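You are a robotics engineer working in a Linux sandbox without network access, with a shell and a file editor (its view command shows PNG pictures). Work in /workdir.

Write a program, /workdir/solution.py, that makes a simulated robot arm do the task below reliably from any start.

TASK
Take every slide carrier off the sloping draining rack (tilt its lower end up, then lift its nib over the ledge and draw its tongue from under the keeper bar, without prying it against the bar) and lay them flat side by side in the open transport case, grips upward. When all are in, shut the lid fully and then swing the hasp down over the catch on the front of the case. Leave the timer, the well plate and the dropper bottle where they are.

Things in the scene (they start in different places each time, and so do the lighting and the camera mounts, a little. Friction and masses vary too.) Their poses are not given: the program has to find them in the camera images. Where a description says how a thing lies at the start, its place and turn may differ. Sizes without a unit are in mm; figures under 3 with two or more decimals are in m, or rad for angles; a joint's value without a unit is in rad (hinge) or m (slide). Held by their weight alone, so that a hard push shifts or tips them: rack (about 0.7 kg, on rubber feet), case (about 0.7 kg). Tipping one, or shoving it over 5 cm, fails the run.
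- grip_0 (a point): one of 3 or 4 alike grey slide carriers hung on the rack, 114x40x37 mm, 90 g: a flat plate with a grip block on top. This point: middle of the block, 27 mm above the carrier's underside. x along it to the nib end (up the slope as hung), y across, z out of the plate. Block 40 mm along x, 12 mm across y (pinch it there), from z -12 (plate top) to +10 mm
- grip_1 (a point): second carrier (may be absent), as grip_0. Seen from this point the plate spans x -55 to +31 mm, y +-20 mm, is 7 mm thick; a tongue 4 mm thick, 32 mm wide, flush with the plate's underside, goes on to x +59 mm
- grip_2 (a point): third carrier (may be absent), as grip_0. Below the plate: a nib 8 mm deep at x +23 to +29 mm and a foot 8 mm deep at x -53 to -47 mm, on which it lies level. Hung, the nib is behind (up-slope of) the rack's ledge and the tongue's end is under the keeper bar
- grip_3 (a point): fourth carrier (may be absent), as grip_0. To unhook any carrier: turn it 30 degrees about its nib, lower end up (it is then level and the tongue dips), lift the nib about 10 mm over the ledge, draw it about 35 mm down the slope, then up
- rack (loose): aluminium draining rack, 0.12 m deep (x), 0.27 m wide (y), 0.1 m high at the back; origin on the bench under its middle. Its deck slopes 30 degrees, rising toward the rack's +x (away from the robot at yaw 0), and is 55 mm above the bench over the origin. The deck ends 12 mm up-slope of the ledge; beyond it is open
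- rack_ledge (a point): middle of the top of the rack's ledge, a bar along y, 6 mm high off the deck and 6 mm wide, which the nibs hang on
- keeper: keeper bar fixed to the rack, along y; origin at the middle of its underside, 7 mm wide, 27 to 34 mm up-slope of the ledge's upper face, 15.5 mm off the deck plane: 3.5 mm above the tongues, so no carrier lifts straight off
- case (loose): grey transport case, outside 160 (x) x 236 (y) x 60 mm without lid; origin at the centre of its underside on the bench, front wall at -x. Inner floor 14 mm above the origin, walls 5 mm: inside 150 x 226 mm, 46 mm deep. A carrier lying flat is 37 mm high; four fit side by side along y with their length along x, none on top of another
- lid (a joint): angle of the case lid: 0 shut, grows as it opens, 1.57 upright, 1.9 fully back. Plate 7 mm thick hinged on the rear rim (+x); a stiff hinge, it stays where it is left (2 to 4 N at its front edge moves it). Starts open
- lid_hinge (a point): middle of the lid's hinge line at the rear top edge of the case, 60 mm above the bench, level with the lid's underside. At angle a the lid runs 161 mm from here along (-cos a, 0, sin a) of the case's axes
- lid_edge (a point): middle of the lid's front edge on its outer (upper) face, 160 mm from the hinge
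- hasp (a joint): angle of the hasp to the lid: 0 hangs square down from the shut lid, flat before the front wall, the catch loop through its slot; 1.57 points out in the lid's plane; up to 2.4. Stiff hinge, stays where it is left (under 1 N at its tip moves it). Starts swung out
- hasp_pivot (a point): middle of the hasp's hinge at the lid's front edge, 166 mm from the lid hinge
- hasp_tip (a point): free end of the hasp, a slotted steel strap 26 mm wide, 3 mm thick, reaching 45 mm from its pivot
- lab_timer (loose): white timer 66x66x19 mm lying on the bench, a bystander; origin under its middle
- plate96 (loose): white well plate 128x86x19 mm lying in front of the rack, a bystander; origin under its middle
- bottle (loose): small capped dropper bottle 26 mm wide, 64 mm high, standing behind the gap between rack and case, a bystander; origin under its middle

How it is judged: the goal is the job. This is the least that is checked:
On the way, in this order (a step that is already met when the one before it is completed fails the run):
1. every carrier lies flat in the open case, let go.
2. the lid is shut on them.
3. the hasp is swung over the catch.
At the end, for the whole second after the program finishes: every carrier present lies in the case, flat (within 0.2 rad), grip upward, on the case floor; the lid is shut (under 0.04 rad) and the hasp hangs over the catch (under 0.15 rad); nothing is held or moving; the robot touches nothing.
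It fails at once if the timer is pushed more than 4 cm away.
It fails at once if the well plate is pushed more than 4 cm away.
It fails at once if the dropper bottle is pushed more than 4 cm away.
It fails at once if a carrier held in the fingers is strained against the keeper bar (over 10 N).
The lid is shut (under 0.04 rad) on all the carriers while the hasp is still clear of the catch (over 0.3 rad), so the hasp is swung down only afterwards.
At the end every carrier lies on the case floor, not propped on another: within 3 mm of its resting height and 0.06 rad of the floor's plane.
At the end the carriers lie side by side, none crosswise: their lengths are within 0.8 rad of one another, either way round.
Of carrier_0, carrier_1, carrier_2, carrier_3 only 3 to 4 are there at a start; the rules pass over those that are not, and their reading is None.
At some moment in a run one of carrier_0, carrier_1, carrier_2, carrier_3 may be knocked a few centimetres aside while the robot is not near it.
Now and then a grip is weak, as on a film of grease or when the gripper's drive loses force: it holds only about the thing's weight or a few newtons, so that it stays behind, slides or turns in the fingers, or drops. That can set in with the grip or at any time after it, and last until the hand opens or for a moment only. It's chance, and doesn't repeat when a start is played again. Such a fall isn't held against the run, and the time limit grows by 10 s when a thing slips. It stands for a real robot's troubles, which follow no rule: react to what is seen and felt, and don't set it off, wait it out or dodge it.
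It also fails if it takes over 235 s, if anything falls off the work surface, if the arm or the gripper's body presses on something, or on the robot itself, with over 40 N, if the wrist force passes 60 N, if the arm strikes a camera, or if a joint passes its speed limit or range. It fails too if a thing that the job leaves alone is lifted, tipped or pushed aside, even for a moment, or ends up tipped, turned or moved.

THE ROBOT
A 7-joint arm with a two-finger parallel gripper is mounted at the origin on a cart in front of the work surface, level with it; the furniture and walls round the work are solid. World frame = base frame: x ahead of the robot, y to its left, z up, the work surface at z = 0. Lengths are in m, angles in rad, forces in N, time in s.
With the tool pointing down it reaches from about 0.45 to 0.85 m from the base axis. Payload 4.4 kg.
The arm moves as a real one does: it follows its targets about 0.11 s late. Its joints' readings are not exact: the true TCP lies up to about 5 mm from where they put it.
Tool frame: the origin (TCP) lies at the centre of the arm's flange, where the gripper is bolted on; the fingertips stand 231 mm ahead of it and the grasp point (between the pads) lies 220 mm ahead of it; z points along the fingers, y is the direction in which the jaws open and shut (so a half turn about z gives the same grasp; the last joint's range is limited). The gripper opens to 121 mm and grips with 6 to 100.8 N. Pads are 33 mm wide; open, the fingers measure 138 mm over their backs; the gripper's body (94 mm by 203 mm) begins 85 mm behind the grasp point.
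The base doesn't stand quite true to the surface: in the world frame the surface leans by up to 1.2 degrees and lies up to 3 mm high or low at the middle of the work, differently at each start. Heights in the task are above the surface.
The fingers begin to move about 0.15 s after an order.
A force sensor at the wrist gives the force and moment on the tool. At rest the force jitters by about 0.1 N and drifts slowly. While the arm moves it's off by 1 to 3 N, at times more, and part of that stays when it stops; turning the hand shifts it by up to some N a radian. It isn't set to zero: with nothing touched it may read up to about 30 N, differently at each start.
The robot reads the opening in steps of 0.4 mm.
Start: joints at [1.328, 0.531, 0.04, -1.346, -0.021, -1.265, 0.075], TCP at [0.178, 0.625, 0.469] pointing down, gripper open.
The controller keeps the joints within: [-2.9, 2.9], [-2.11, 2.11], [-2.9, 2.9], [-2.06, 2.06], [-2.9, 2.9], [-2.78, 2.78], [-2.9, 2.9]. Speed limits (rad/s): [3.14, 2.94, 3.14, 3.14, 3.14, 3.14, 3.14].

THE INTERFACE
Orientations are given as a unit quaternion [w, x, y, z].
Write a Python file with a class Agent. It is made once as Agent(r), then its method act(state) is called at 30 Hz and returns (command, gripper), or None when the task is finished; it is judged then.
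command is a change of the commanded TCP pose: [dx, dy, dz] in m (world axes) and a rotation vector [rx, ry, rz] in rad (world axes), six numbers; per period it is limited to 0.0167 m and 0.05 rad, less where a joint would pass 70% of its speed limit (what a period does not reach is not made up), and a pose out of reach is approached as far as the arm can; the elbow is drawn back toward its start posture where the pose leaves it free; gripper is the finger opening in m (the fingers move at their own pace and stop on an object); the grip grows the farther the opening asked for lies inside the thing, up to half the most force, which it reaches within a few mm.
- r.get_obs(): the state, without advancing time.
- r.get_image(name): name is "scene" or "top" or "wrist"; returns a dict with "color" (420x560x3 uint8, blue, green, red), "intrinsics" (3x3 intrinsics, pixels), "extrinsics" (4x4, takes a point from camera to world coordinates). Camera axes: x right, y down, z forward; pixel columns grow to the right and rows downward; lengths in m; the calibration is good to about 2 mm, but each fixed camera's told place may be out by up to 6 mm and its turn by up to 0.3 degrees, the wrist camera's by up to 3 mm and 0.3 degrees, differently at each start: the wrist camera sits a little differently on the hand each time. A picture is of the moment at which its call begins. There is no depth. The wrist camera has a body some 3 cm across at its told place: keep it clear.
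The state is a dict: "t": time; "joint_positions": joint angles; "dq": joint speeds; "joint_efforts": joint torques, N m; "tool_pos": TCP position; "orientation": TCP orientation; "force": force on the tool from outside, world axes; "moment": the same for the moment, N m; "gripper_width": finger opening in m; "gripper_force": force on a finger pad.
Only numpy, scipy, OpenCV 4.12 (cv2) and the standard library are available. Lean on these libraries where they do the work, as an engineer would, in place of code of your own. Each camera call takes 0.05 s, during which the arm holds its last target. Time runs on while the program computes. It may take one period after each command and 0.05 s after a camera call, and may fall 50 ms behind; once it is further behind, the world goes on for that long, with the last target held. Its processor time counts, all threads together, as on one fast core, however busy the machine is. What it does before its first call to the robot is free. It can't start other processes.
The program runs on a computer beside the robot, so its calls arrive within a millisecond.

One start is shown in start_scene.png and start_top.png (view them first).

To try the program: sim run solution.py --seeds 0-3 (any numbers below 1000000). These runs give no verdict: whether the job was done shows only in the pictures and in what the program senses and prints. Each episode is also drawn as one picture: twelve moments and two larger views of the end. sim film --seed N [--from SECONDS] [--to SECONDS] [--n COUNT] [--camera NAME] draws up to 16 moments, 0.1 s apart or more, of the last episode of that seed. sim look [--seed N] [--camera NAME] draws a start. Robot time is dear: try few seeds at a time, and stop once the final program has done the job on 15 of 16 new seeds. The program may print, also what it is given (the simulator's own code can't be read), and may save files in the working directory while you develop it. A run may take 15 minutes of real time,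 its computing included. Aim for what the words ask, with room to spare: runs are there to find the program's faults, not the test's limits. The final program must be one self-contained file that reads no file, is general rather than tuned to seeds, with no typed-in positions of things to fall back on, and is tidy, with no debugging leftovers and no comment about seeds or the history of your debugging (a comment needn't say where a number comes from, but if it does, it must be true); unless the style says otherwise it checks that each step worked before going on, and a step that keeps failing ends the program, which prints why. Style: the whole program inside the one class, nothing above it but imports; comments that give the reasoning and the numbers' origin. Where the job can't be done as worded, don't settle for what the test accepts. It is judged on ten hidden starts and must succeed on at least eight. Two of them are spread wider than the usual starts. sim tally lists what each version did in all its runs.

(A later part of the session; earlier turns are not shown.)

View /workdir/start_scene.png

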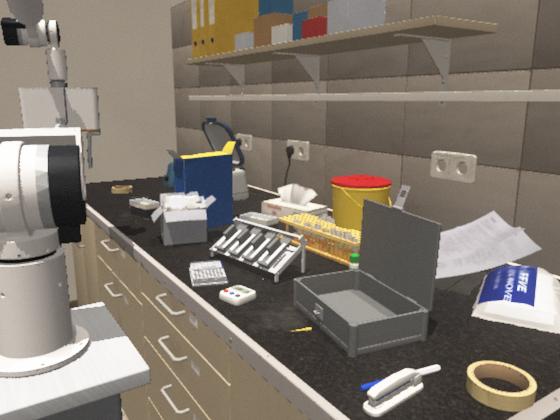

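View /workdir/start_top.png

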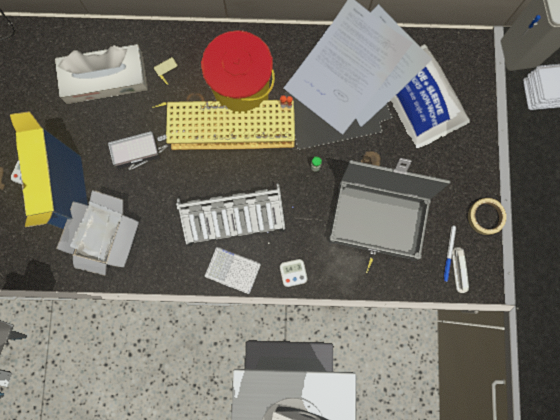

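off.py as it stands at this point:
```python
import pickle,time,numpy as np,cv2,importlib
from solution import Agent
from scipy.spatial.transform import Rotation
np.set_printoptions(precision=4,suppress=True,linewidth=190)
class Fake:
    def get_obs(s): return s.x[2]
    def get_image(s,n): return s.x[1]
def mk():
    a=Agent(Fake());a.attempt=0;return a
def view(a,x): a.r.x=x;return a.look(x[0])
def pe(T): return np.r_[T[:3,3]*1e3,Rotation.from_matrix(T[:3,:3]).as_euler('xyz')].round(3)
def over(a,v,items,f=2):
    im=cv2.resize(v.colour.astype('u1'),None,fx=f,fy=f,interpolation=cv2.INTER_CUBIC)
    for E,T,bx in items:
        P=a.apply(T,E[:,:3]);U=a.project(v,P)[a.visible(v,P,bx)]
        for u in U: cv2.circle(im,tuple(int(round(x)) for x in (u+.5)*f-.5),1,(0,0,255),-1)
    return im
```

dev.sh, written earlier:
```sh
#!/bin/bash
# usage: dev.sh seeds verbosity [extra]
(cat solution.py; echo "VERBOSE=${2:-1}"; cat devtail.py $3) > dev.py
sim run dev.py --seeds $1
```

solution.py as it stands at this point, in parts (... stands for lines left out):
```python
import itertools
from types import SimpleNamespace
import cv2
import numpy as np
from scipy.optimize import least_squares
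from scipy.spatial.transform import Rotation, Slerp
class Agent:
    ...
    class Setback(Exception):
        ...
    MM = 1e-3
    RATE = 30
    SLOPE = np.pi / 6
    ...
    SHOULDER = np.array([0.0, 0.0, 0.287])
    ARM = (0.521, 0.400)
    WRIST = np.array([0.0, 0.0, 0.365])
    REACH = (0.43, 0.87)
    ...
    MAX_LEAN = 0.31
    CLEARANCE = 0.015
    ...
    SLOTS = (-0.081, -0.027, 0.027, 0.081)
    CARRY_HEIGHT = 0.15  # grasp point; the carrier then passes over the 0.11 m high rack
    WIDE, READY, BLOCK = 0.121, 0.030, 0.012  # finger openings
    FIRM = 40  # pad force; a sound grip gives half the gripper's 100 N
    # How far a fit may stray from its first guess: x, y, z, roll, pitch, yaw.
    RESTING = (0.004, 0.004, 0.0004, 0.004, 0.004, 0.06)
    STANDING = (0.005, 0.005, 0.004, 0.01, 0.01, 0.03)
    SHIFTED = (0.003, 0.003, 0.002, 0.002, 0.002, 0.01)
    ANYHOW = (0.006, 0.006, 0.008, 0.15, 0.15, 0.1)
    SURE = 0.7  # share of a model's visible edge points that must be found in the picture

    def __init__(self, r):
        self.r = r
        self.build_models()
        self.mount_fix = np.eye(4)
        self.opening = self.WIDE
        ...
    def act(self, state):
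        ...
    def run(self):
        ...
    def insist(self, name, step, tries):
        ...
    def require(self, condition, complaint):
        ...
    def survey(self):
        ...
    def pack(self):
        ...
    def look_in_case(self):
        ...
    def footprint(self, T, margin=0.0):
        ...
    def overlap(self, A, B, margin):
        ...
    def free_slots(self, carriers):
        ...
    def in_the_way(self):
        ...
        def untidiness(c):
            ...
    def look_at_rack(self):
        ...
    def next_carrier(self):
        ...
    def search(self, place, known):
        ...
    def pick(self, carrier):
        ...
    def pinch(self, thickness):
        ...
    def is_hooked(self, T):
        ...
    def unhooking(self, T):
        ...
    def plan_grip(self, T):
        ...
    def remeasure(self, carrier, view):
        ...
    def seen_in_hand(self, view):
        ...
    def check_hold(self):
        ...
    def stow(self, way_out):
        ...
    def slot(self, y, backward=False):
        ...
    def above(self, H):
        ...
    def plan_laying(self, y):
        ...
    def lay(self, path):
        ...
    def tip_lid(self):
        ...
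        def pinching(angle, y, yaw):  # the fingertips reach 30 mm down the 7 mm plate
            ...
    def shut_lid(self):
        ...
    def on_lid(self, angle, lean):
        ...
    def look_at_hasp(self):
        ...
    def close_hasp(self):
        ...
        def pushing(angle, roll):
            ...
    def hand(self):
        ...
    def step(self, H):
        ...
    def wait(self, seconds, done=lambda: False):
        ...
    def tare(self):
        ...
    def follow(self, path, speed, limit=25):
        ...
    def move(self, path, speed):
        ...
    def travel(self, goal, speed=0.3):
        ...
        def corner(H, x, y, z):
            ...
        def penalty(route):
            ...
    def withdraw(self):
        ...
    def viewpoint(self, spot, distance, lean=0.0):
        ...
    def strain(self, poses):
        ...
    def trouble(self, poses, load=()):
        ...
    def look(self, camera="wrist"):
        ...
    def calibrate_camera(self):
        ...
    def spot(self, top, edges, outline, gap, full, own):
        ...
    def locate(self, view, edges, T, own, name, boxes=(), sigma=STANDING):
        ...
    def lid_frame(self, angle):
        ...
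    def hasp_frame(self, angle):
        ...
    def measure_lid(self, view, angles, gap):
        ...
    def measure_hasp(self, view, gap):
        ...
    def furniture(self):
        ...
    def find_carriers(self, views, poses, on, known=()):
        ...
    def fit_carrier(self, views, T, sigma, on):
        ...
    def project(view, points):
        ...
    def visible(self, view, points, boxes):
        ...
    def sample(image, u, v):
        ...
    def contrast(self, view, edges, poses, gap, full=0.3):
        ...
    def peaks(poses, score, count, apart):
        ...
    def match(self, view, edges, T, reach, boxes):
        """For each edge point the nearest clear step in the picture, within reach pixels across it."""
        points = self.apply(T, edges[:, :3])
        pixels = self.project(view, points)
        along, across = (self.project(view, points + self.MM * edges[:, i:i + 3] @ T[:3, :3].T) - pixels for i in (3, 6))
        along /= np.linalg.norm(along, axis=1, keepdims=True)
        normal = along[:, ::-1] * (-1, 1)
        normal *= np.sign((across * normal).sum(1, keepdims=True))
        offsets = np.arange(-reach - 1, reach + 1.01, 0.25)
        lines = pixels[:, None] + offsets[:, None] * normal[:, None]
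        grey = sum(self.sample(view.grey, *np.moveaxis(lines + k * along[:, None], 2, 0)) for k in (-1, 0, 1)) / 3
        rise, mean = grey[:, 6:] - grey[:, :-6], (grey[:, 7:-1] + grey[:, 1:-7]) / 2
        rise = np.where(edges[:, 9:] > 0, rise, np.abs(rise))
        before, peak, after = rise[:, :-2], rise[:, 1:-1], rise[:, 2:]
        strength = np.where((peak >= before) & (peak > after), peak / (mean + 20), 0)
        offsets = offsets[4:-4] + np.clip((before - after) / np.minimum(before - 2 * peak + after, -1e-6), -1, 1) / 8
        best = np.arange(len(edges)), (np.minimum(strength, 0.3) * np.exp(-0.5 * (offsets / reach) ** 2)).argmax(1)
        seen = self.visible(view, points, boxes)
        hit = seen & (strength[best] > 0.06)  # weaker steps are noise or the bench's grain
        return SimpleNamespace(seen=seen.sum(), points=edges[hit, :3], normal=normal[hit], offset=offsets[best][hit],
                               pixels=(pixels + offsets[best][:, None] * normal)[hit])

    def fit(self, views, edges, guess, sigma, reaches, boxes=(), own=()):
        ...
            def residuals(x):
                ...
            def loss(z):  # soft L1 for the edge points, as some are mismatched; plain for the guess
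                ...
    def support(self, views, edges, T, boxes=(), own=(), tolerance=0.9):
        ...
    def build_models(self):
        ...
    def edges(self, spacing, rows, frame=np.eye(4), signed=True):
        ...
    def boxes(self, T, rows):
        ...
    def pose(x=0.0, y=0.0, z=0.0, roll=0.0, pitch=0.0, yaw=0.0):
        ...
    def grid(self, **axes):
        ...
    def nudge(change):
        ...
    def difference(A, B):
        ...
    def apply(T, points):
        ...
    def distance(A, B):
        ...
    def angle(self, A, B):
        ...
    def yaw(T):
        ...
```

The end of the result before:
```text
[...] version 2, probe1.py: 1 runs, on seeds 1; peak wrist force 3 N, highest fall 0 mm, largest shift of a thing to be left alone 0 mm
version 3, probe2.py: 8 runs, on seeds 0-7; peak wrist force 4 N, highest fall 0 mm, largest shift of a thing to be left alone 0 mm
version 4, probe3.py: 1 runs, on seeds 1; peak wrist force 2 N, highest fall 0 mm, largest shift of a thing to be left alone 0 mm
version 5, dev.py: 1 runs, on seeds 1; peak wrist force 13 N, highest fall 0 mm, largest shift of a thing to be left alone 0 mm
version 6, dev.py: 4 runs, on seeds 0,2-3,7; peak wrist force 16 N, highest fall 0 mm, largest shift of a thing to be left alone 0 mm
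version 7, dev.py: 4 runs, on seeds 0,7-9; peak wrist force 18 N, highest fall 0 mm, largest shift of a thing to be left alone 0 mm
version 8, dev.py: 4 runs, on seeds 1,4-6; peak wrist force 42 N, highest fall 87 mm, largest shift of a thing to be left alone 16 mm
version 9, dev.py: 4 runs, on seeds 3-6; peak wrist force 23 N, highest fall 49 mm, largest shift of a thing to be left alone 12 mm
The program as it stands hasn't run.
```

```bash
cd /workdir && sed -n 248,290p solution.py; echo ......; sed -n 742,770p solution.py; cat replay.py ed.py t12.py; ls d pics
```

```text

    def pinch(self, thickness):
        """Closes the fingers, and takes a fresh grip if this one feels weak."""
        for _ in range(3):
            self.opening = 0.0
            yield from self.wait(0.8)
            self.require(abs(self.state["gripper_width"] - thickness) < 0.003, "the fingers did not close on it")
            if self.state["gripper_force"] > self.FIRM:
                return
            print("%.0f s: the grip feels weak, gripping again" % self.state["t"])
            self.opening = self.READY
            yield from self.wait(0.5)
        raise self.Setback("the grip stays weak")

    def is_hooked(self, T):
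        """Whether the tongue's end is under the keeper bar, or nearly."""
        u, y, n = self.apply(np.linalg.inv(self.rack @ self.deck) @ T, (0.059, 0, -0.015))
        return 0.015 < u < 0.06 and abs(y) < 0.135 and -0.01 < n < 0.02

    def unhooking(self, T):
        """Carrier poses that tilt it level about its nib, and those that then take it out.

        Level, the nib has to rise 2 mm to pass the ledge and the tongue may rise 12 mm before it
        meets the keeper bar; 8 mm is near the middle.  With the tilt's own 3 mm that puts the nib
        about 10 mm up.  The tongue is out after 23 mm of drawing.
        """
        nib = self.pose(0.029, 0, -0.027)
        slope = np.arcsin(np.clip(self.rack[:3, 2] @ T[:3, 0], -1, 1))
        turn = [self.pose(z=0.003 * s ** 0.5) @ T @ nib @ self.pose(pitch=slope * s) @ np.linalg.inv(nib)
                for s in np.linspace(0.1, 1, 10)]
        return turn, [turn[-1] @ self.pose(x, 0, z) for x, z in ((0, 0.005), (-0.012, 0.005), (-0.036, 0.001))]

    def plan_grip(self, T):
        """Hand pose on the carrier: as square to it as the arm's reach and the lid allow."""
        hooked, options = self.is_hooked(T), []
        for flip, tilt in itertools.product((0, np.pi), np.arange(-0.45, 0.46, 0.025)):
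            # Over the centre of mass, with the fingertips' lowest corner 3 mm above the plate.
            height = -0.009 + 0.011 * np.cos(tilt) + 0.0165 * abs(np.sin(tilt))
            grip = self.pose(-0.005, 0, height, yaw=flip) @ self.pose(pitch=tilt)
            H = T @ grip
            outward = np.r_[H[:2, 3] / np.linalg.norm(H[:2, 3]), 0]
            poses = [H, H @ self.pose(-0.02, 0, 0.05)] + ([self.unhooking(T)[0][-1] @ grip] if hooked else [])
            cost = abs(tilt) + 10 * max(0, -H[:3, 2] @ outward - self.MAX_LEAN) + self.trouble(poses)
......
                tries = (self.pose(*np.outer(ray, np.arange(-0.02, 0.075, 0.005)))[:, None] @ T @ self.tilt_grid).reshape(-1, 4, 4)
                T = tries[sum(self.contrast(v, self.slide_edges[::2], tries @ np.linalg.inv(middle), 0.002)
                              for v in views).argmax()]
            best = self.fit_carrier(views, T @ np.linalg.inv(middle), sigma, on)
            # Free to take any pose, a fit can squeeze the slides onto some other thing's edges.
            if on == "loose" and (best.score < 1.05 or best.T[2, 2] < 0.7):
                continue
            if best.slides > self.SURE and all(self.distance(best.T @ middle, c.T @ middle) > 0.033 for c in known):
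                found.append(best)
        # The facing slides of two neighbours look like one more carrier between them.  Of the sets
        # in which none overlap, the true one explains the most.
        sets = [s for n in range(5) for s in itertools.combinations(found, n)
                if all(self.distance(a.T @ middle, b.T @ middle) > 0.033 for a, b in itertools.combinations(s, 2))]
        return list(max(sets, key=lambda s: sum(c.score for c in s)))

    def fit_carrier(self, views, T, sigma, on):
        """The slides look the same either way round; tongue, block and the case's walls tell which."""
        hiding, own, options = self.furniture(), self.carrier_boxes, []
        turned = T @ self.slides_middle @ self.pose(yaw=np.pi) @ np.linalg.inv(self.slides_middle)
        for guess in [T] if on == "rack" else [T, turned]:
            C = self.fit(views, self.carrier_edges, guess, sigma, (5, 3, 2), hiding, own)
            slides, body = (self.support(views, e, C, hiding, own, 1.1) for e in (self.slide_edges, self.body_edges))
            if on == "case" and (np.abs(self.footprint(C)) > (0.079, 0.117)).any():
                slides = 0.0
            options.append(SimpleNamespace(T=C, on=on, views=views, slides=slides, score=slides + 0.5 * body))
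        return max(options, key=lambda c: c.score)

    # ------------------------------------------------------------------ fitting edges to pictures

from off import *
import sys
a=mk()
def load(x):
    for k,v in x[4].items():
        if v is not None or k=='held': setattr(a,k,v)
    return view(a,x)
if __name__=='__main__':
  for f in sys.argv[1:]:
    log,ims=pickle.load(open(f,'rb'))
    for x in ims[2:]:
        v=load(x);t=time.time()
        if x[3]=='look_in_case':
            a.case=a.locate(v,a.case_edges,a.case,a.case_boxes,'case');r=a.find_carriers([v],a.case@a.case_grid,'case')
            print(round(x[2]['t'],1),'case %.2f'%a.support([v],a.case_edges,a.case,(),a.case_boxes),[(pe(np.linalg.inv(a.case)@c.T)[[0,1,5]].round(2).tolist(),round(float(c.slides),2),round(float(c.score),2)) for c in r],round(time.time()-t,2))
        if x[3]=='next_carrier':
            a.rack=a.locate(v,a.rack_edges,a.rack,a.rack_boxes,'rack');r=a.find_carriers([v],a.rack@a.ledge_grid,'rack')
            print(round(x[2]['t'],1),'rack %.2f'%a.support([v],a.rack_edges,a.rack,(),a.rack_boxes),[(pe(np.linalg.inv(a.rack@a.deck)@c.T)[[0,1,5]].round(2).tolist(),round(float(c.slides),2),round(float(c.score),2)) for c in r])
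        if x[3] in('pick','stow') and a.held is not None:
            r=a.seen_in_hand(v);print(round(x[2]['t'],1),'   hand',pe(np.linalg.inv(a.held)@r),round(a.support([v],a.carrier_edges,v.hand@r,(),a.carrier_boxes,1.2),2),round(time.time()-t,2))
def edit(pairs,f='solution.py'):
    s=open(f).read()
    for a,b in pairs:
        assert s.count(a)==1,(s.count(a),a)
        s=s.replace(a,b)
    open(f,'w').write(s)
def method(name,new,f='solution.py'):
    import re
    s=open(f).read()
    i=s.index('    def %s('%name)
    m=re.search(r'\n\n    (def |@|# ---)',s[i:])
    open(f,'w').write(s[:i]+new.strip('\n')+s[i+m.start():])
from replay import *
import solution,inspect,textwrap
src=textwrap.dedent(inspect.getsource(Agent.match))
orig=Agent.fit_carrier
for thr in (0.06,0.04):
    ns={};exec(src.replace('> 0.06','> %g'%thr),vars(solution),ns);Agent.match=ns['match']
    good=[];bad=[]
    for f in ('run0','run2','run3','run7','run8','run9','inj1','inj4','inj5','inj6'):
        log,ims=pickle.load(open(f'd/{f}.pkl','rb'));g=[];b=[]
        for x in ims:
            if x[3]=='look_in_case' and x[4]['held'] is None:
                v=load(x);a.case=a.locate(v,a.case_edges,a.case,a.case_boxes,'case');allc=[]
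                def fc(s,*k): r=orig(s,*k);allc.append(r);return r
                Agent.fit_carrier=fc
                r=a.find_carriers([v],a.case@a.case_grid,'case');g+=[c.slides for c in r]
                b+=[c.slides for c in allc if all(a.distance(c.T@a.slides_middle,d.T@a.slides_middle)>.033 for d in r)]
        print(thr,f,len(g),round(min(g),2),round(max(b+[0]),2))
for f in ('run0','run2','run3','run7','run8','run9','inj1','inj4','inj5','inj6'):
    log,ims=pickle.load(open(f'd/{f}.pkl','rb'));o=[]
    for x in ims:
        if x[3] in('pick','stow') and x[4]['held'] is not None:
            v=load(x);r=a.seen_in_hand(v);o.append('%.1f/%.2f/%.1f'%(a.distance(r,a.held)*1e3,a.angle(r,a.held),a.support([v],a.slide_ends,v.hand@r,(),a.carrier_boxes,1.5)))
    print(f,*o)
d:
coarse.pkl
deck1.pkl
inj1.pkl
inj4.pkl
inj5.pkl
inj6.pkl
p0.png
p1.png
p10.png
p11.png
p12.png
p13.png
p14.png
p15.png
p2.png
p3.png
p4.png
p5.png
p6.png
p7.png
p8.png
p9.png
probe1.pkl
r_327326.pkl
r_332495.pkl
r_336341.pkl
r_341150.pkl
r_342938.pkl
r_349593.pkl
r_356064.pkl
r_361054.pkl
r_374733.pkl
r_379639.pkl
run0.pkl
run1.pkl
run2.pkl
run3.pkl
run7.pkl
run8.pkl
run9.pkl
s3_379639.pkl
sv0.pkl
sv1.pkl
sv2.pkl
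sv3.pkl
sv4.pkl
sv5.pkl
sv6.pkl
sv7.pkl

pics:
film_10_0.png
film_10_1.png
film_10_2.png
film_10_3.png
film_10_4.png
film_10_5.png
film_10_6.png
film_10_7.png
film_11_1.png
film_12_1.png
film_16_0.png
film_16_2.png
film_16_3.png
film_16_7.png
film_20_0.png
film_20_7.png
film_20_8.png
film_20_9.png
film_24_1.png
film_24_4.png
film_24_5.png
film_24_6.png
film_28_3.png
film_28_4.png
film_28_5.png
film_28_6.png
film_2_1.png
look_1.png
look_2.png
look_3.png
look_4.png
look_5.png
look_6.png
look_7.png
look_8.png
part_0_6.png
part_1_5.png
part_2_5.png
part_3_3.png
part_4_5.png
```

```bash
cd /workdir && cat > t13.py <<'E'
import pickle,cv2,numpy as np
rows=[]
for k in (327326,374733,332495,361054):
    log,ims=pickle.load(open(f'd/r_{k}.pkl','rb'))
    tops=[x[1]['color'] for x in ims if x[0]=='top']
    print(k,len(tops),log[-1][0]['t'])
    rows.append(np.hstack([tops[0],tops[-1],cv2.absdiff(tops[0],tops[-1])]))
cv2.imwrite('m.png',np.vstack(rows))
E
python3 t13.py; ls -la d/r_*
```

View /workdir/m.png

```text
327326 1 120.6
374733 2 161.5917
332495 2 154.475
361054 2 229.0167
-rw-r--r-- 1 agent agent 23564869 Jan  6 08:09 d/r_327326.pkl
-rw-r--r-- 1 agent agent 34714268 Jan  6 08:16 d/r_332495.pkl
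-rw-r--r-- 1 agent agent 23587578 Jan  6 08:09 d/r_336341.pkl
-rw-r--r-- 1 agent agent 26704759 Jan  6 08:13 d/r_341150.pkl
-rw-r--r-- 1 agent agent 24317072 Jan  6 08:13 d/r_342938.pkl
-rw-r--r-- 1 agent agent 26777097 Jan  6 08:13 d/r_349593.pkl
-rw-r--r-- 1 agent agent 22456578 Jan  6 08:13 d/r_356064.pkl
-rw-r--r-- 1 agent agent 50971460 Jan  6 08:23 d/r_361054.pkl
-rw-r--r-- 1 agent agent 36284412 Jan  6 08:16 d/r_374733.pkl
-rw-r--r-- 1 agent agent 35300876 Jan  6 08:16 d/r_379639.pkl
```

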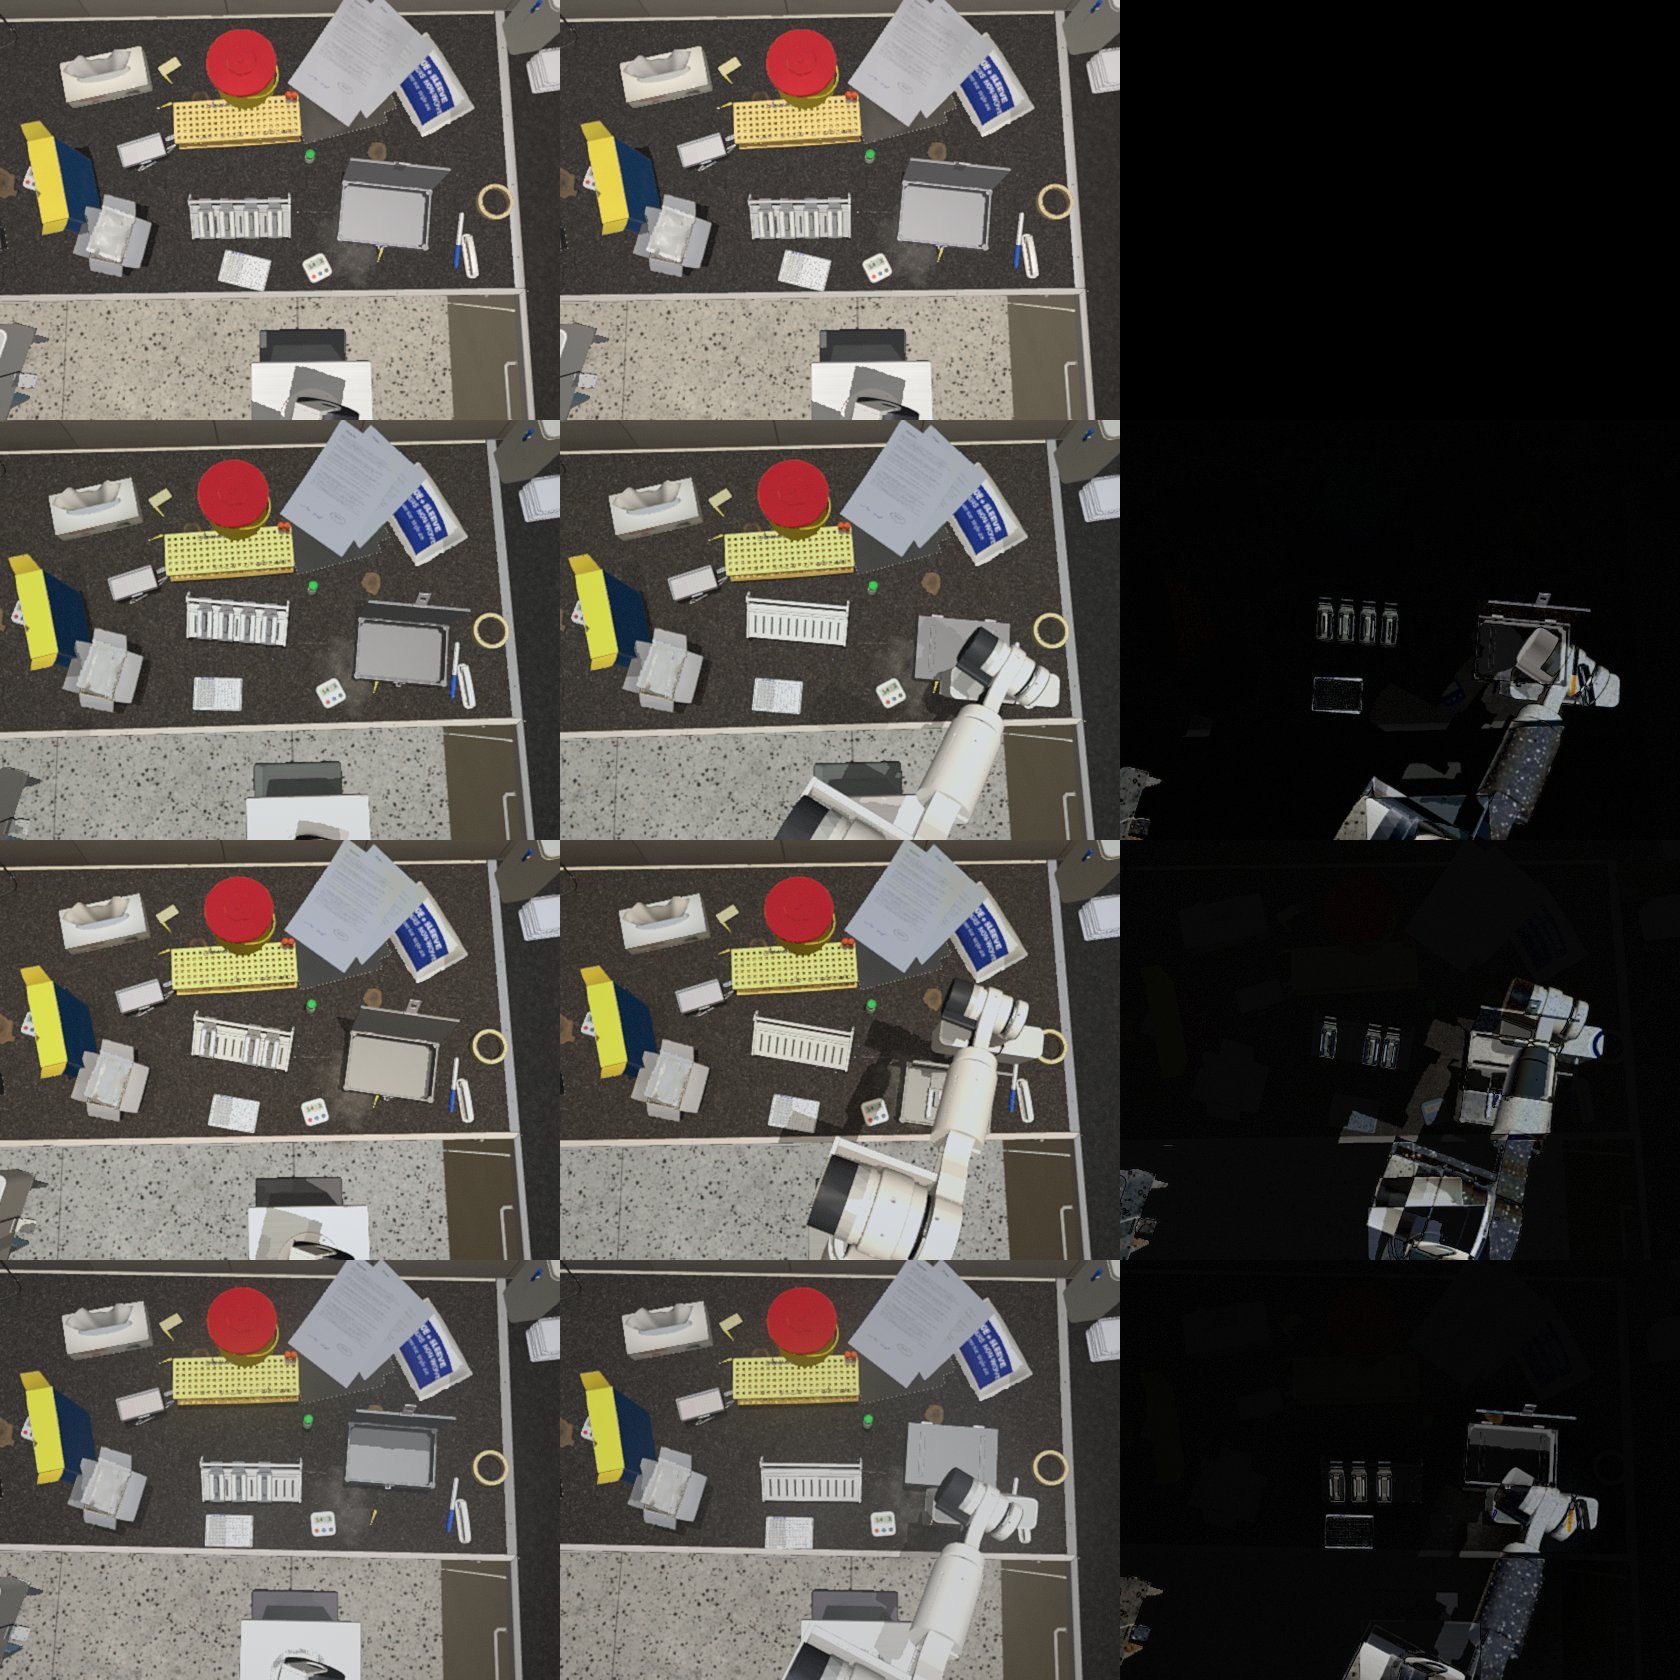

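```bash
cd /workdir && python3 - <<'E'
from ed import *
edit([("    SURE = 0.7  #","    SURE = 0.65  #"),("(strength[best] > 0.06)","(strength[best] > 0.05)")])
E
echo "PLANS=[[],['block']];KEY={332495:0,374733:1}" > plans.py
./dev.sh 4-5 1 "plans.py inject.py"
```

```text
seed 4: ran (173.07 s, 3.98 s of it while the program computed)
  peaks (forces smoothed over 0.04 s; joint_speed as a share of its limit): {'wrist_N': 21.65, 'joint_speed': 0.33}
  printed:
    0.1 lid 1.571 -> 1.615
    0.1 hasp 2.01 shows 0.90 case [ 510.106 -255.373    0.      -0.       0.      -0.12 ]
    PLAN ['block']
    3.4 found rack [-23.019 -85.948   0.001] 1.00 1.44 | [-23.137 -29.212   0.   ] 1.00 1.44 | [-23.012  27.815   0.001] 1.00 1.43 | [-23.025  83.375   0.001] 1.00 1.46
    3.4 rack [627.449 167.463   0.009   0.001   0.015  -0.113] case [ 510.106 -255.373    0.      -0.       0.      -0.12 ] lid 1.61 hasp 2.01
    6.9 found case 
    9.4 found rack [-22.891  27.625  -0.   ] 1.00 1.45 | [-23.066 -86.134  -0.002] 1.00 1.44 | [-22.95  -29.412  -0.001] 1.00 1.44 | [-22.876  83.239   0.   ] 1.00 1.46
    22.1 lay [-13.566 -81.009  45.813   0.     -0.025  -0.   ] trouble 0.00 held [ 6.328  0.024 -3.756 -0.    -0.177  0.003]
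    29.4 found case [ -8.98  -80.343  -0.001] 1.00 1.37
    32.3 found rack [-22.814  27.394   0.   ] 1.00 1.46 | [-22.87   83.093   0.   ] 1.00 1.46 | [-22.873 -29.644  -0.001] 1.00 1.45
    45.6 lay [-13.026 -27.022  45.947  -0.     -0.025  -0.   ] trouble 0.00 held [ 5.819  0.039 -3.984 -0.001 -0.177  0.003]
    52.8 found case [ -8.909 -80.274   0.   ] 1.00 1.44 | [ -9.667 -26.451   0.002] 1.00 1.45
    55.7 found rack [-22.947  27.398   0.001] 1.00 1.46 | [-22.891  83.089   0.001] 1.00 1.46
    68.9 INJECT misplace
    68.9 lay [-12.837  52.983  45.642  -0.     -0.025   0.   ] trouble 0.00 held [ 5.485  0.031 -3.854 -0.    -0.152  0.003]
    77.9 found rack [-22.879  82.965   0.002] 1.00 1.46
    92.2 found case [ -8.472 -80.011  -0.002] 1.00 1.31 | [ -9.228 -26.429  -0.003] 1.00 1.42 | [-9.714 53.853 -0.006] 1.00 1.47
    98.2   follow stow lim 6 STOP peak [-1.9  1.2  9.5] left 24.2 grip 11.7 50.4
    98 s, packing the carriers: no slot was free, so the carrier was put back
    102.9 found case [ -8.876 -80.218   0.   ] 1.00 1.47 | [ -9.617 -26.438   0.   ] 1.00 1.44 | [-9.837 53.985  0.001] 1.00 1.47
    109.5 lay [-12.992  26.91   44.565   0.     -0.025   0.   ] trouble 0.00 held [ 4.861  0.078 -3.742 -0.     0.036 -0.002]
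    116.7 found case [ -8.782 -80.251  -0.001] 1.00 1.44 | [ -9.668 -26.474   0.002] 1.00 1.46 | [-8.391 27.775 -0.   ] 1.00 1.46
    119.6 found rack [-22.86   82.692   0.001] 1.00 1.46
    132.9 lay [-12.863  80.986  45.623   0.     -0.025  -0.   ] trouble 0.00 held [ 5.509  0.026 -3.83  -0.    -0.153  0.003]
    140.3 found case [ -8.907 -80.236  -0.001] 1.00 1.46 | [ -9.699 -26.427   0.001] 1.00 1.47 | [-8.387 27.796  0.   ] 1.00 1.47 | [-9.678 82.289  0.003] 1.00 1.49
    144.2 lid 1.615 -> 1.551
    147.0   follow tip_lid lim 5  peak [ 0.5  0.5 -0.3] left 0.5 grip 60.1 0.0
    149.6   follow tip_lid lim 25  peak [ 0.4 -0.4  8.6] left 1.4 grip 6.8 50.3
    151.2 lid 1.150 -> 1.148
    162.2 hasp 1.67 shows 1.00 case [ 509.452 -256.454    4.74    -0.004    0.019   -0.115]
    171.5 hasp 0.55 shows 0.11 case [ 509.723 -255.779    4.822   -0.004    0.019   -0.115]
    Done: 4 carriers packed, lid shut, hasp over the catch.
    d/r_374733.pkl t=171.5
seed 5: ran (114.64 s, 3.73 s of it while the program computed)
  peaks (forces smoothed over 0.04 s; joint_speed as a share of its limit): {'wrist_N': 17.34, 'joint_speed': 0.35}
  printed:
    0.1 lid 1.571 -> 1.715
    0.1 hasp 1.51 shows 0.62 case [ 513.316 -227.418   -0.003    0.      -0.      -0.17 ]
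    PLAN []
    3.3 found rack [-22.909 -29.825  -0.001] 0.93 1.40 | [-23.007  88.791  -0.001] 1.00 1.46 | [-22.835 -80.971  -0.003] 0.93 1.41
    3.3 rack [603.395 163.912  -0.86    0.012   0.009  -0.192] case [ 513.316 -227.418   -0.003    0.      -0.      -0.17 ] lid 1.71 hasp 1.51
    6.7 found case 
    9.0 found rack [-22.91  -29.661  -0.001] 0.93 1.41 | [-22.939 -80.868  -0.003] 0.95 1.43 | [-22.976  88.872  -0.002] 1.00 1.47
    21.6 lay [-12.963 -80.937  46.285  -0.      0.05   -0.   ] trouble 0.00 held [ 5.908 -0.059 -4.202 -0.    -0.199  0.001]
    29.1 found case [ -8.716 -80.246   0.   ] 0.84 1.22
    32.0 found rack [-22.957 -29.671  -0.001] 0.93 1.41 | [-22.98   88.882   0.   ] 1.00 1.46
    44.3 lay [-12.983 -26.905  46.013   0.      0.05   -0.   ] trouble 0.00 held [ 5.777 -0.086 -4.073 -0.    -0.174  0.002]
    51.6 found case [ -8.978 -26.398  -0.001] 0.98 1.39 | [ -8.996 -80.194  -0.001] 0.96 1.34
    54.5 found rack [-23.098  73.454   0.001] 1.00 1.46
    67.9 lay [-12.33   27.079  45.569   0.      0.05    0.   ] trouble 0.00 held [ 4.963 -0.072 -3.873 -0.    -0.15   0.002]
    75.2 found case [-8.851 27.751 -0.001] 0.99 1.39 | [ -8.875 -26.509   0.   ] 0.98 1.39 | [ -8.802 -80.337  -0.001] 0.98 1.37
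    78.1 found rack 
    80.2 found loose 
    84.7 lid 1.715 -> 1.723
    87.4   follow tip_lid lim 5  peak [-0.4 -0.6 -0.4] left 0.2 grip 60.1 0.0
    90.6   follow tip_lid lim 25  peak [ 2.3 -1.1  8.9] left 0.8 grip 6.8 50.5
    92.3 lid 1.150 -> 1.152
    103.3 hasp 1.63 shows 1.00 case [ 509.789 -228.381   -6.087    0.018    0.012   -0.171]
    113.1 hasp 0.75 shows 0.12 case [ 510.326 -227.421   -5.849    0.018    0.013   -0.171]
    Done: 3 carriers packed, lid shut, hasp over the catch.
    d/r_332495.pkl t=113.1
seed 4 drawn, picture: /workdir/pics/film_30_4.png
seed 5 drawn, picture: /workdir/pics/film_30_5.png
2 run
```

```bash
cd /workdir && cat > t14.py <<'E'
import pickle,numpy as np
from off import *
a=mk()
log,ims=pickle.load(open('d/r_374733.pkl','rb'))
rack=[x[4]['rack'] for x in ims if x[2]['t']<92 and x[4]['rack'] is not None][-1]
for lo,hi in((81.5,87.5),(95,99.5)):
  for st,T,o in log[::1]:
    if lo<st['t']<hi and round(st['t']*30)%3==0:
        a.state=st;print('%.2f'%st['t'],pe(np.linalg.inv(rack)@a.hand()).round(2),st['force'].round(1),round(st['gripper_force']))
  print()
E
python3 t14.py
```

View /workdir/pics/film_30_5.png

```text
81.59 [-46.4   83.37 102.68  -0.    -0.38  -0.  ] [-7.2  3.1 -2.9] 0
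81.69 [-45.53  83.44  99.95  -0.    -0.38  -0.  ] [-6.8  2.9 -2.4] 0
81.79 [-44.39  83.22  97.46  -0.    -0.38  -0.  ] [-7.   2.8 -2.6] 0
81.89 [-43.23  82.96  95.04  -0.    -0.38  -0.  ] [-6.9  3.  -3.1] 0
81.99 [-42.12  82.79  92.58  -0.    -0.38  -0.  ] [-7.   3.  -2.9] 0
82.09 [-41.06  82.69  90.08  -0.    -0.38  -0.  ] [-7.6  2.8 -3.1] 0
82.19 [-40.04  82.64  87.56  -0.    -0.38  -0.  ] [-6.8  3.  -3. ] 0
82.29 [-39.04  82.62  85.05  -0.    -0.38  -0.  ] [-6.9  3.  -3. ] 0
82.39 [-38.2   82.56  82.71  -0.    -0.38  -0.  ] [-6.6  2.8 -3. ] 0
82.49 [-37.82  82.36  81.5   -0.    -0.38  -0.  ] [-6.6  3.4 -3.3] 0
82.59 [-37.44  81.99  81.61  -0.    -0.38  -0.  ] [-6.6  3.1 -3. ] 0
82.69 [-37.2   81.79  81.88  -0.    -0.38  -0.  ] [-6.9  3.  -3.2] 0
82.79 [-37.28  82.    81.96   0.    -0.38  -0.  ] [-6.6  2.9 -3.1] 0
82.89 [-37.45  82.28  81.88   0.    -0.38  -0.  ] [-7.2  3.  -3. ] 0
82.99 [-37.59  82.48  81.8    0.    -0.38  -0.  ] [-6.9  3.3 -3.2] 0
83.09 [-37.62  82.57  81.79  -0.    -0.38  -0.  ] [-6.9  2.9 -3.3] 50
83.19 [-37.62  82.58  81.79  -0.    -0.38  -0.  ] [-6.8  3.  -3. ] 50
83.29 [-37.62  82.58  81.78  -0.    -0.38  -0.  ] [-6.9  2.6 -2.9] 50
83.39 [-37.63  82.61  81.78  -0.    -0.38  -0.  ] [-7.   2.8 -2.8] 50
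83.49 [-37.63  82.64  81.78  -0.    -0.38  -0.  ] [-6.8  2.5 -2.6] 50
83.61 [-37.63  82.67  81.78   0.    -0.38  -0.  ] [-6.9  2.6 -2.5] 50
83.71 [-37.64  82.73  81.85  -0.    -0.38  -0.  ] [-6.4  3.1 -3.9] 50
83.81 [-37.57  82.7   82.31  -0.    -0.36   0.  ] [-5.4  2.6 -1.9] 50
83.91 [-37.5   83.06  83.82  -0.    -0.33   0.  ] [-5.5  2.9 -3.6] 50
84.01 [-37.33  83.18  85.64  -0.    -0.3   -0.  ] [-7.2  3.3 -3.9] 50
84.11 [-36.77  83.01  87.43  -0.    -0.26  -0.  ] [-6.8  3.  -4. ] 50
84.21 [-35.94  82.92  89.82  -0.    -0.23  -0.  ] [-6.9  2.5 -3.7] 50
84.31 [-35.15  82.89  91.84  -0.    -0.2   -0.  ] [-6.4  2.8 -3.6] 50
84.41 [-34.49  82.85  93.46  -0.    -0.16  -0.  ] [-6.5  2.9 -3.6] 50
84.51 [-33.78  82.85  95.01  -0.    -0.12  -0.  ] [-6.8  3.  -3.7] 50
84.61 [-33.01  82.84  96.55  -0.    -0.09  -0.  ] [-7.   3.  -3.7] 50
84.71 [-32.19  82.84  98.07  -0.    -0.05  -0.  ] [-6.7  2.8 -3.2] 50
84.81 [-31.32  82.85  99.55  -0.    -0.02  -0.  ] [-5.8  3.2 -3. ] 50
84.91 [-30.39  82.85 100.99  -0.     0.02  -0.  ] [-6.2  3.1 -3.2] 50
85.01 [-29.41  82.85 102.41  -0.     0.05  -0.  ] [-6.8  3.1 -2.9] 50
85.11 [-28.39  82.86 103.77  -0.     0.09  -0.  ] [-6.5  3.  -3.5] 50
85.21 [-27.21  82.85 104.88  -0.     0.12  -0.  ] [-6.   3.  -2.7] 50
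85.31 [-26.12  82.56 104.74  -0.     0.14  -0.  ] [-5.7  2.9 -3. ] 50
85.41 [-26.47  82.17 104.78  -0.     0.15  -0.  ] [-6.2  3.1 -2.7] 50
85.51 [-26.92  82.37 105.2   -0.     0.15  -0.  ] [-6.4  2.7 -3.2] 50
85.61 [-27.04  82.73 105.61  -0.     0.15  -0.  ] [-6.2  2.9 -2.9] 50
85.79 [-27.24  83.21 105.76   0.     0.15  -0.  ] [-6.3  3.  -3.5] 50
85.89 [-27.14  83.01 106.25   0.     0.15  -0.  ] [-6.2  2.8 -3.6] 50
85.99 [-26.99  82.79 108.11  -0.     0.15  -0.  ] [-5.9  3.2 -3.6] 50
86.09 [-26.84  82.77 110.46   0.     0.15  -0.  ] [-6.1  3.3 -3.4] 50
86.19 [-28.31  82.06 111.47  -0.     0.15  -0.  ] [-6.   2.7 -3. ] 50
86.29 [-31.03  82.07 111.24  -0.     0.15  -0.  ] [-5.9  2.8 -3.1] 50
86.39 [-33.98  82.63 111.     0.     0.15  -0.  ] [-6.3  3.1 -2.9] 50
86.49 [-36.56  82.67 110.89   0.     0.15  -0.  ] [-6.1  3.1 -3.2] 50
86.59 [-39.03  82.64 110.77  -0.     0.15  -0.  ] [-6.1  3.3 -3.4] 50
86.69 [-41.5   82.67 110.38  -0.     0.15  -0.  ] [-6.1  3.  -3.1] 50
86.79 [-43.98  82.67 109.91  -0.     0.15  -0.  ] [-5.9  3.3 -2.6] 50
86.89 [-46.43  82.66 109.47  -0.     0.15  -0.  ] [-6.3  2.9 -3.2] 50
86.99 [-48.87  82.66 109.07  -0.     0.15  -0.  ] [-6.5  2.9 -2.6] 50
87.09 [-51.3   82.65 108.67  -0.     0.15  -0.  ] [-6.5  3.  -3.1] 50
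87.19 [-53.74  82.65 108.26  -0.     0.15  -0.  ] [-6.3  3.1 -3.3] 50
87.29 [-56.18  82.65 107.86  -0.     0.15  -0.  ] [-6.1  2.8 -2.8] 50
87.39 [-58.62  82.65 107.45  -0.     0.15  -0.  ] [-6.1  3.  -2.9] 50
87.49 [-61.    82.66 107.08  -0.     0.15  -0.  ] [-6.1  3.3 -3.3] 50
```

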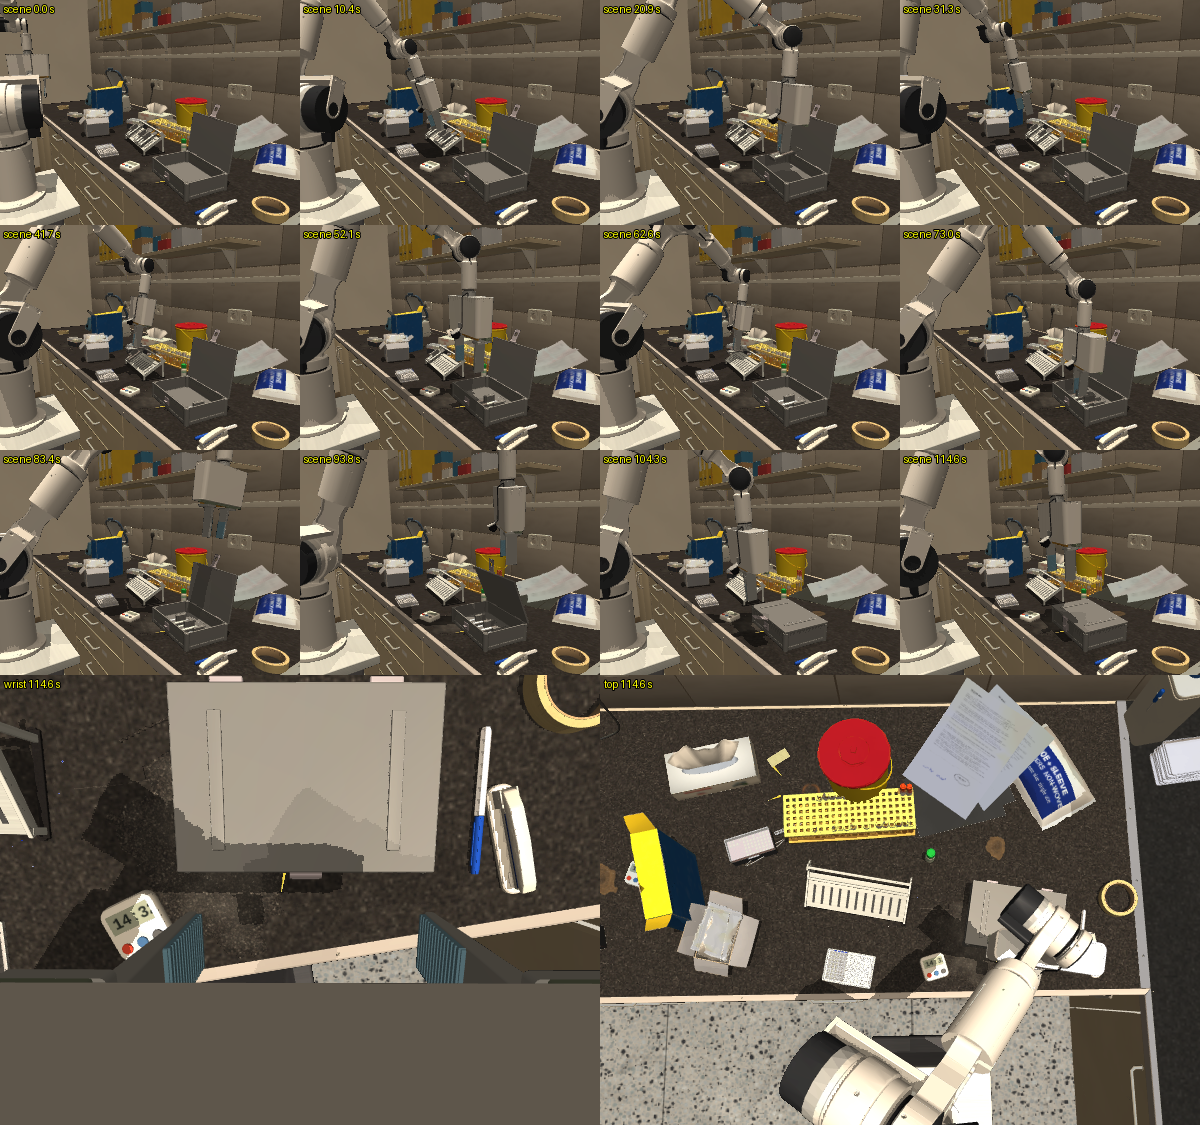

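```bash
cd /workdir && cat > t14.py <<'E'
import pickle,numpy as np
from off import *
a=mk()
log,ims=pickle.load(open('d/r_374733.pkl','rb'))
rack=[x[4]['rack'] for x in ims if x[2]['t']<92 and x[4]['rack'] is not None][-1]
for st,T,o in log[::2]:
    if 96.3<st['t']<99.3:
        a.state=st;print('%.2f'%st['t'],pe(np.linalg.inv(rack)@a.hand()).round(2),st['force'].round(1),round(st['gripper_force']))
E
python3 t14.py
```

```text
96.32 [-62.98  82.54 119.53  -0.     0.15  -0.  ] [-6.2  3.2 -2.7] 50
96.38 [-62.93  82.56 117.54  -0.     0.15  -0.  ] [-5.7  2.7 -3.1] 50
96.45 [-62.88  82.57 115.56  -0.     0.15  -0.  ] [-6.  3. -3.] 50
96.52 [-62.83  82.59 113.57  -0.     0.15  -0.  ] [-6.3  3.3 -3. ] 50
96.58 [-62.79  82.61 111.58  -0.     0.15  -0.  ] [-6.3  3.4 -3.1] 50
96.65 [-62.74  82.63 109.59  -0.     0.15  -0.  ] [-5.9  3.  -2.8] 50
96.72 [-62.66  82.64 107.76  -0.     0.15  -0.  ] [-6.3  3.  -3.2] 50
96.78 [-62.29  82.86 106.66  -0.     0.15  -0.  ] [-7.1  2.8 -3.4] 50
96.85 [-60.54  83.25 106.69   0.     0.15  -0.  ] [-6.6  3.2 -3.2] 50
96.92 [-58.2   83.   107.23  -0.     0.15  -0.  ] [-6.1  2.8 -3.1] 50
96.98 [-55.83  82.68 107.76  -0.     0.15  -0.  ] [-6.4  3.  -3.2] 50
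97.05 [-53.73  82.62 108.18  -0.     0.15  -0.  ] [-6.2  3.  -3.2] 50
97.12 [-51.75  82.64 108.54  -0.     0.15  -0.  ] [-6.3  3.2 -2.9] 50
97.18 [-49.78  82.64 108.87  -0.     0.15  -0.  ] [-6.5  2.9 -3. ] 50
97.25 [-47.8   82.61 109.2   -0.     0.15  -0.  ] [-6.1  3.  -3. ] 50
97.32 [-45.83  82.58 109.54  -0.     0.15  -0.  ] [-6.2  2.9 -3.2] 50
97.38 [-43.86  82.56 109.87  -0.     0.15  -0.  ] [-6.6  2.8 -3.2] 50
97.45 [-41.9   82.56 110.21  -0.     0.15  -0.  ] [-6.8  2.7 -2.9] 50
97.52 [-39.94  82.56 110.53  -0.     0.15  -0.  ] [-6.4  2.3 -3.2] 50
97.58 [-37.95  82.58 110.75  -0.     0.15  -0.  ] [-6.4  2.7 -3.2] 50
97.65 [-35.97  82.59 110.8   -0.     0.15  -0.  ] [-6.5  2.7 -2.8] 50
97.72 [-34.01  82.58 110.78  -0.     0.15  -0.  ] [-6.2  2.9 -3.1] 50
97.78 [-32.04  82.57 110.74  -0.     0.15  -0.  ] [-6.3  2.9 -2.6] 50
97.85 [-30.06  82.57 110.72  -0.     0.15  -0.  ] [-6.1  3.  -2.9] 50
97.92 [-28.09  82.58 110.67  -0.     0.15  -0.  ] [-6.1  2.9 -2.8] 50
97.98 [-26.82  82.48 109.89  -0.     0.15  -0.  ] [-5.7  3.1 -2.3] 50
98.05 [-26.66  82.38 108.44  -0.     0.15  -0.  ] [-6.2  2.7 -2.5] 50
98.12 [-26.07  82.73 106.14   0.     0.14  -0.  ] [-4.9  3.  -2. ] 50
98.18 [-26.63  82.53 103.35   0.     0.13  -0.  ] [-8.1  3.8  6.6] 50
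98.25 [-28.33  82.39 103.08  -0.     0.12  -0.  ] [-7.9  3.9 -5.9] 50
98.32 [-29.1   82.43 106.67  -0.     0.12   0.  ] [-8.3  2.7 -0.7] 50
98.38 [-26.48  83.07 106.89  -0.     0.13  -0.  ] [-4.8  3.3 -2.3] 50
98.45 [-26.01  82.56 105.1   -0.     0.14  -0.  ] [-6.1  3.1 -2.5] 0
98.52 [-26.63  81.94 104.49  -0.     0.14  -0.  ] [-6.5  2.4 -2. ] 0
98.58 [-26.84  81.92 104.53  -0.     0.14  -0.  ] [-6.3  2.9 -1.7] 0
98.65 [-26.91  81.95 104.61  -0.     0.14  -0.  ] [-6.4  2.5 -1.9] 0
98.72 [-26.97  82.08 104.79  -0.     0.14  -0.  ] [-6.4  2.8 -1.8] 0
98.78 [-26.95  82.22 105.03  -0.     0.14  -0.  ] [-6.2  2.9 -1.8] 0
98.85 [-26.9   82.33 105.26  -0.     0.14  -0.  ] [-6.   2.9 -1.9] 0
98.92 [-26.92  82.4  105.83  -0.     0.14  -0.  ] [-6.2  3.  -2.3] 0
98.98 [-26.95  82.55 107.71  -0.     0.14  -0.  ] [-6.6  2.8 -2.7] 0
99.05 [-26.58  82.77 111.9   -0.     0.14  -0.  ] [-6.7  3.  -2.5] 0
99.12 [-25.63  83.05 118.36   0.     0.14  -0.  ] [-5.8  2.9 -2.1] 0
99.18 [-24.24  83.18 126.04   0.     0.14  -0.  ] [-5.4  3.1 -1.9] 0
99.25 [-22.81  83.09 133.91   0.     0.14  -0.  ] [-5.4  3.3 -2. ] 0
```

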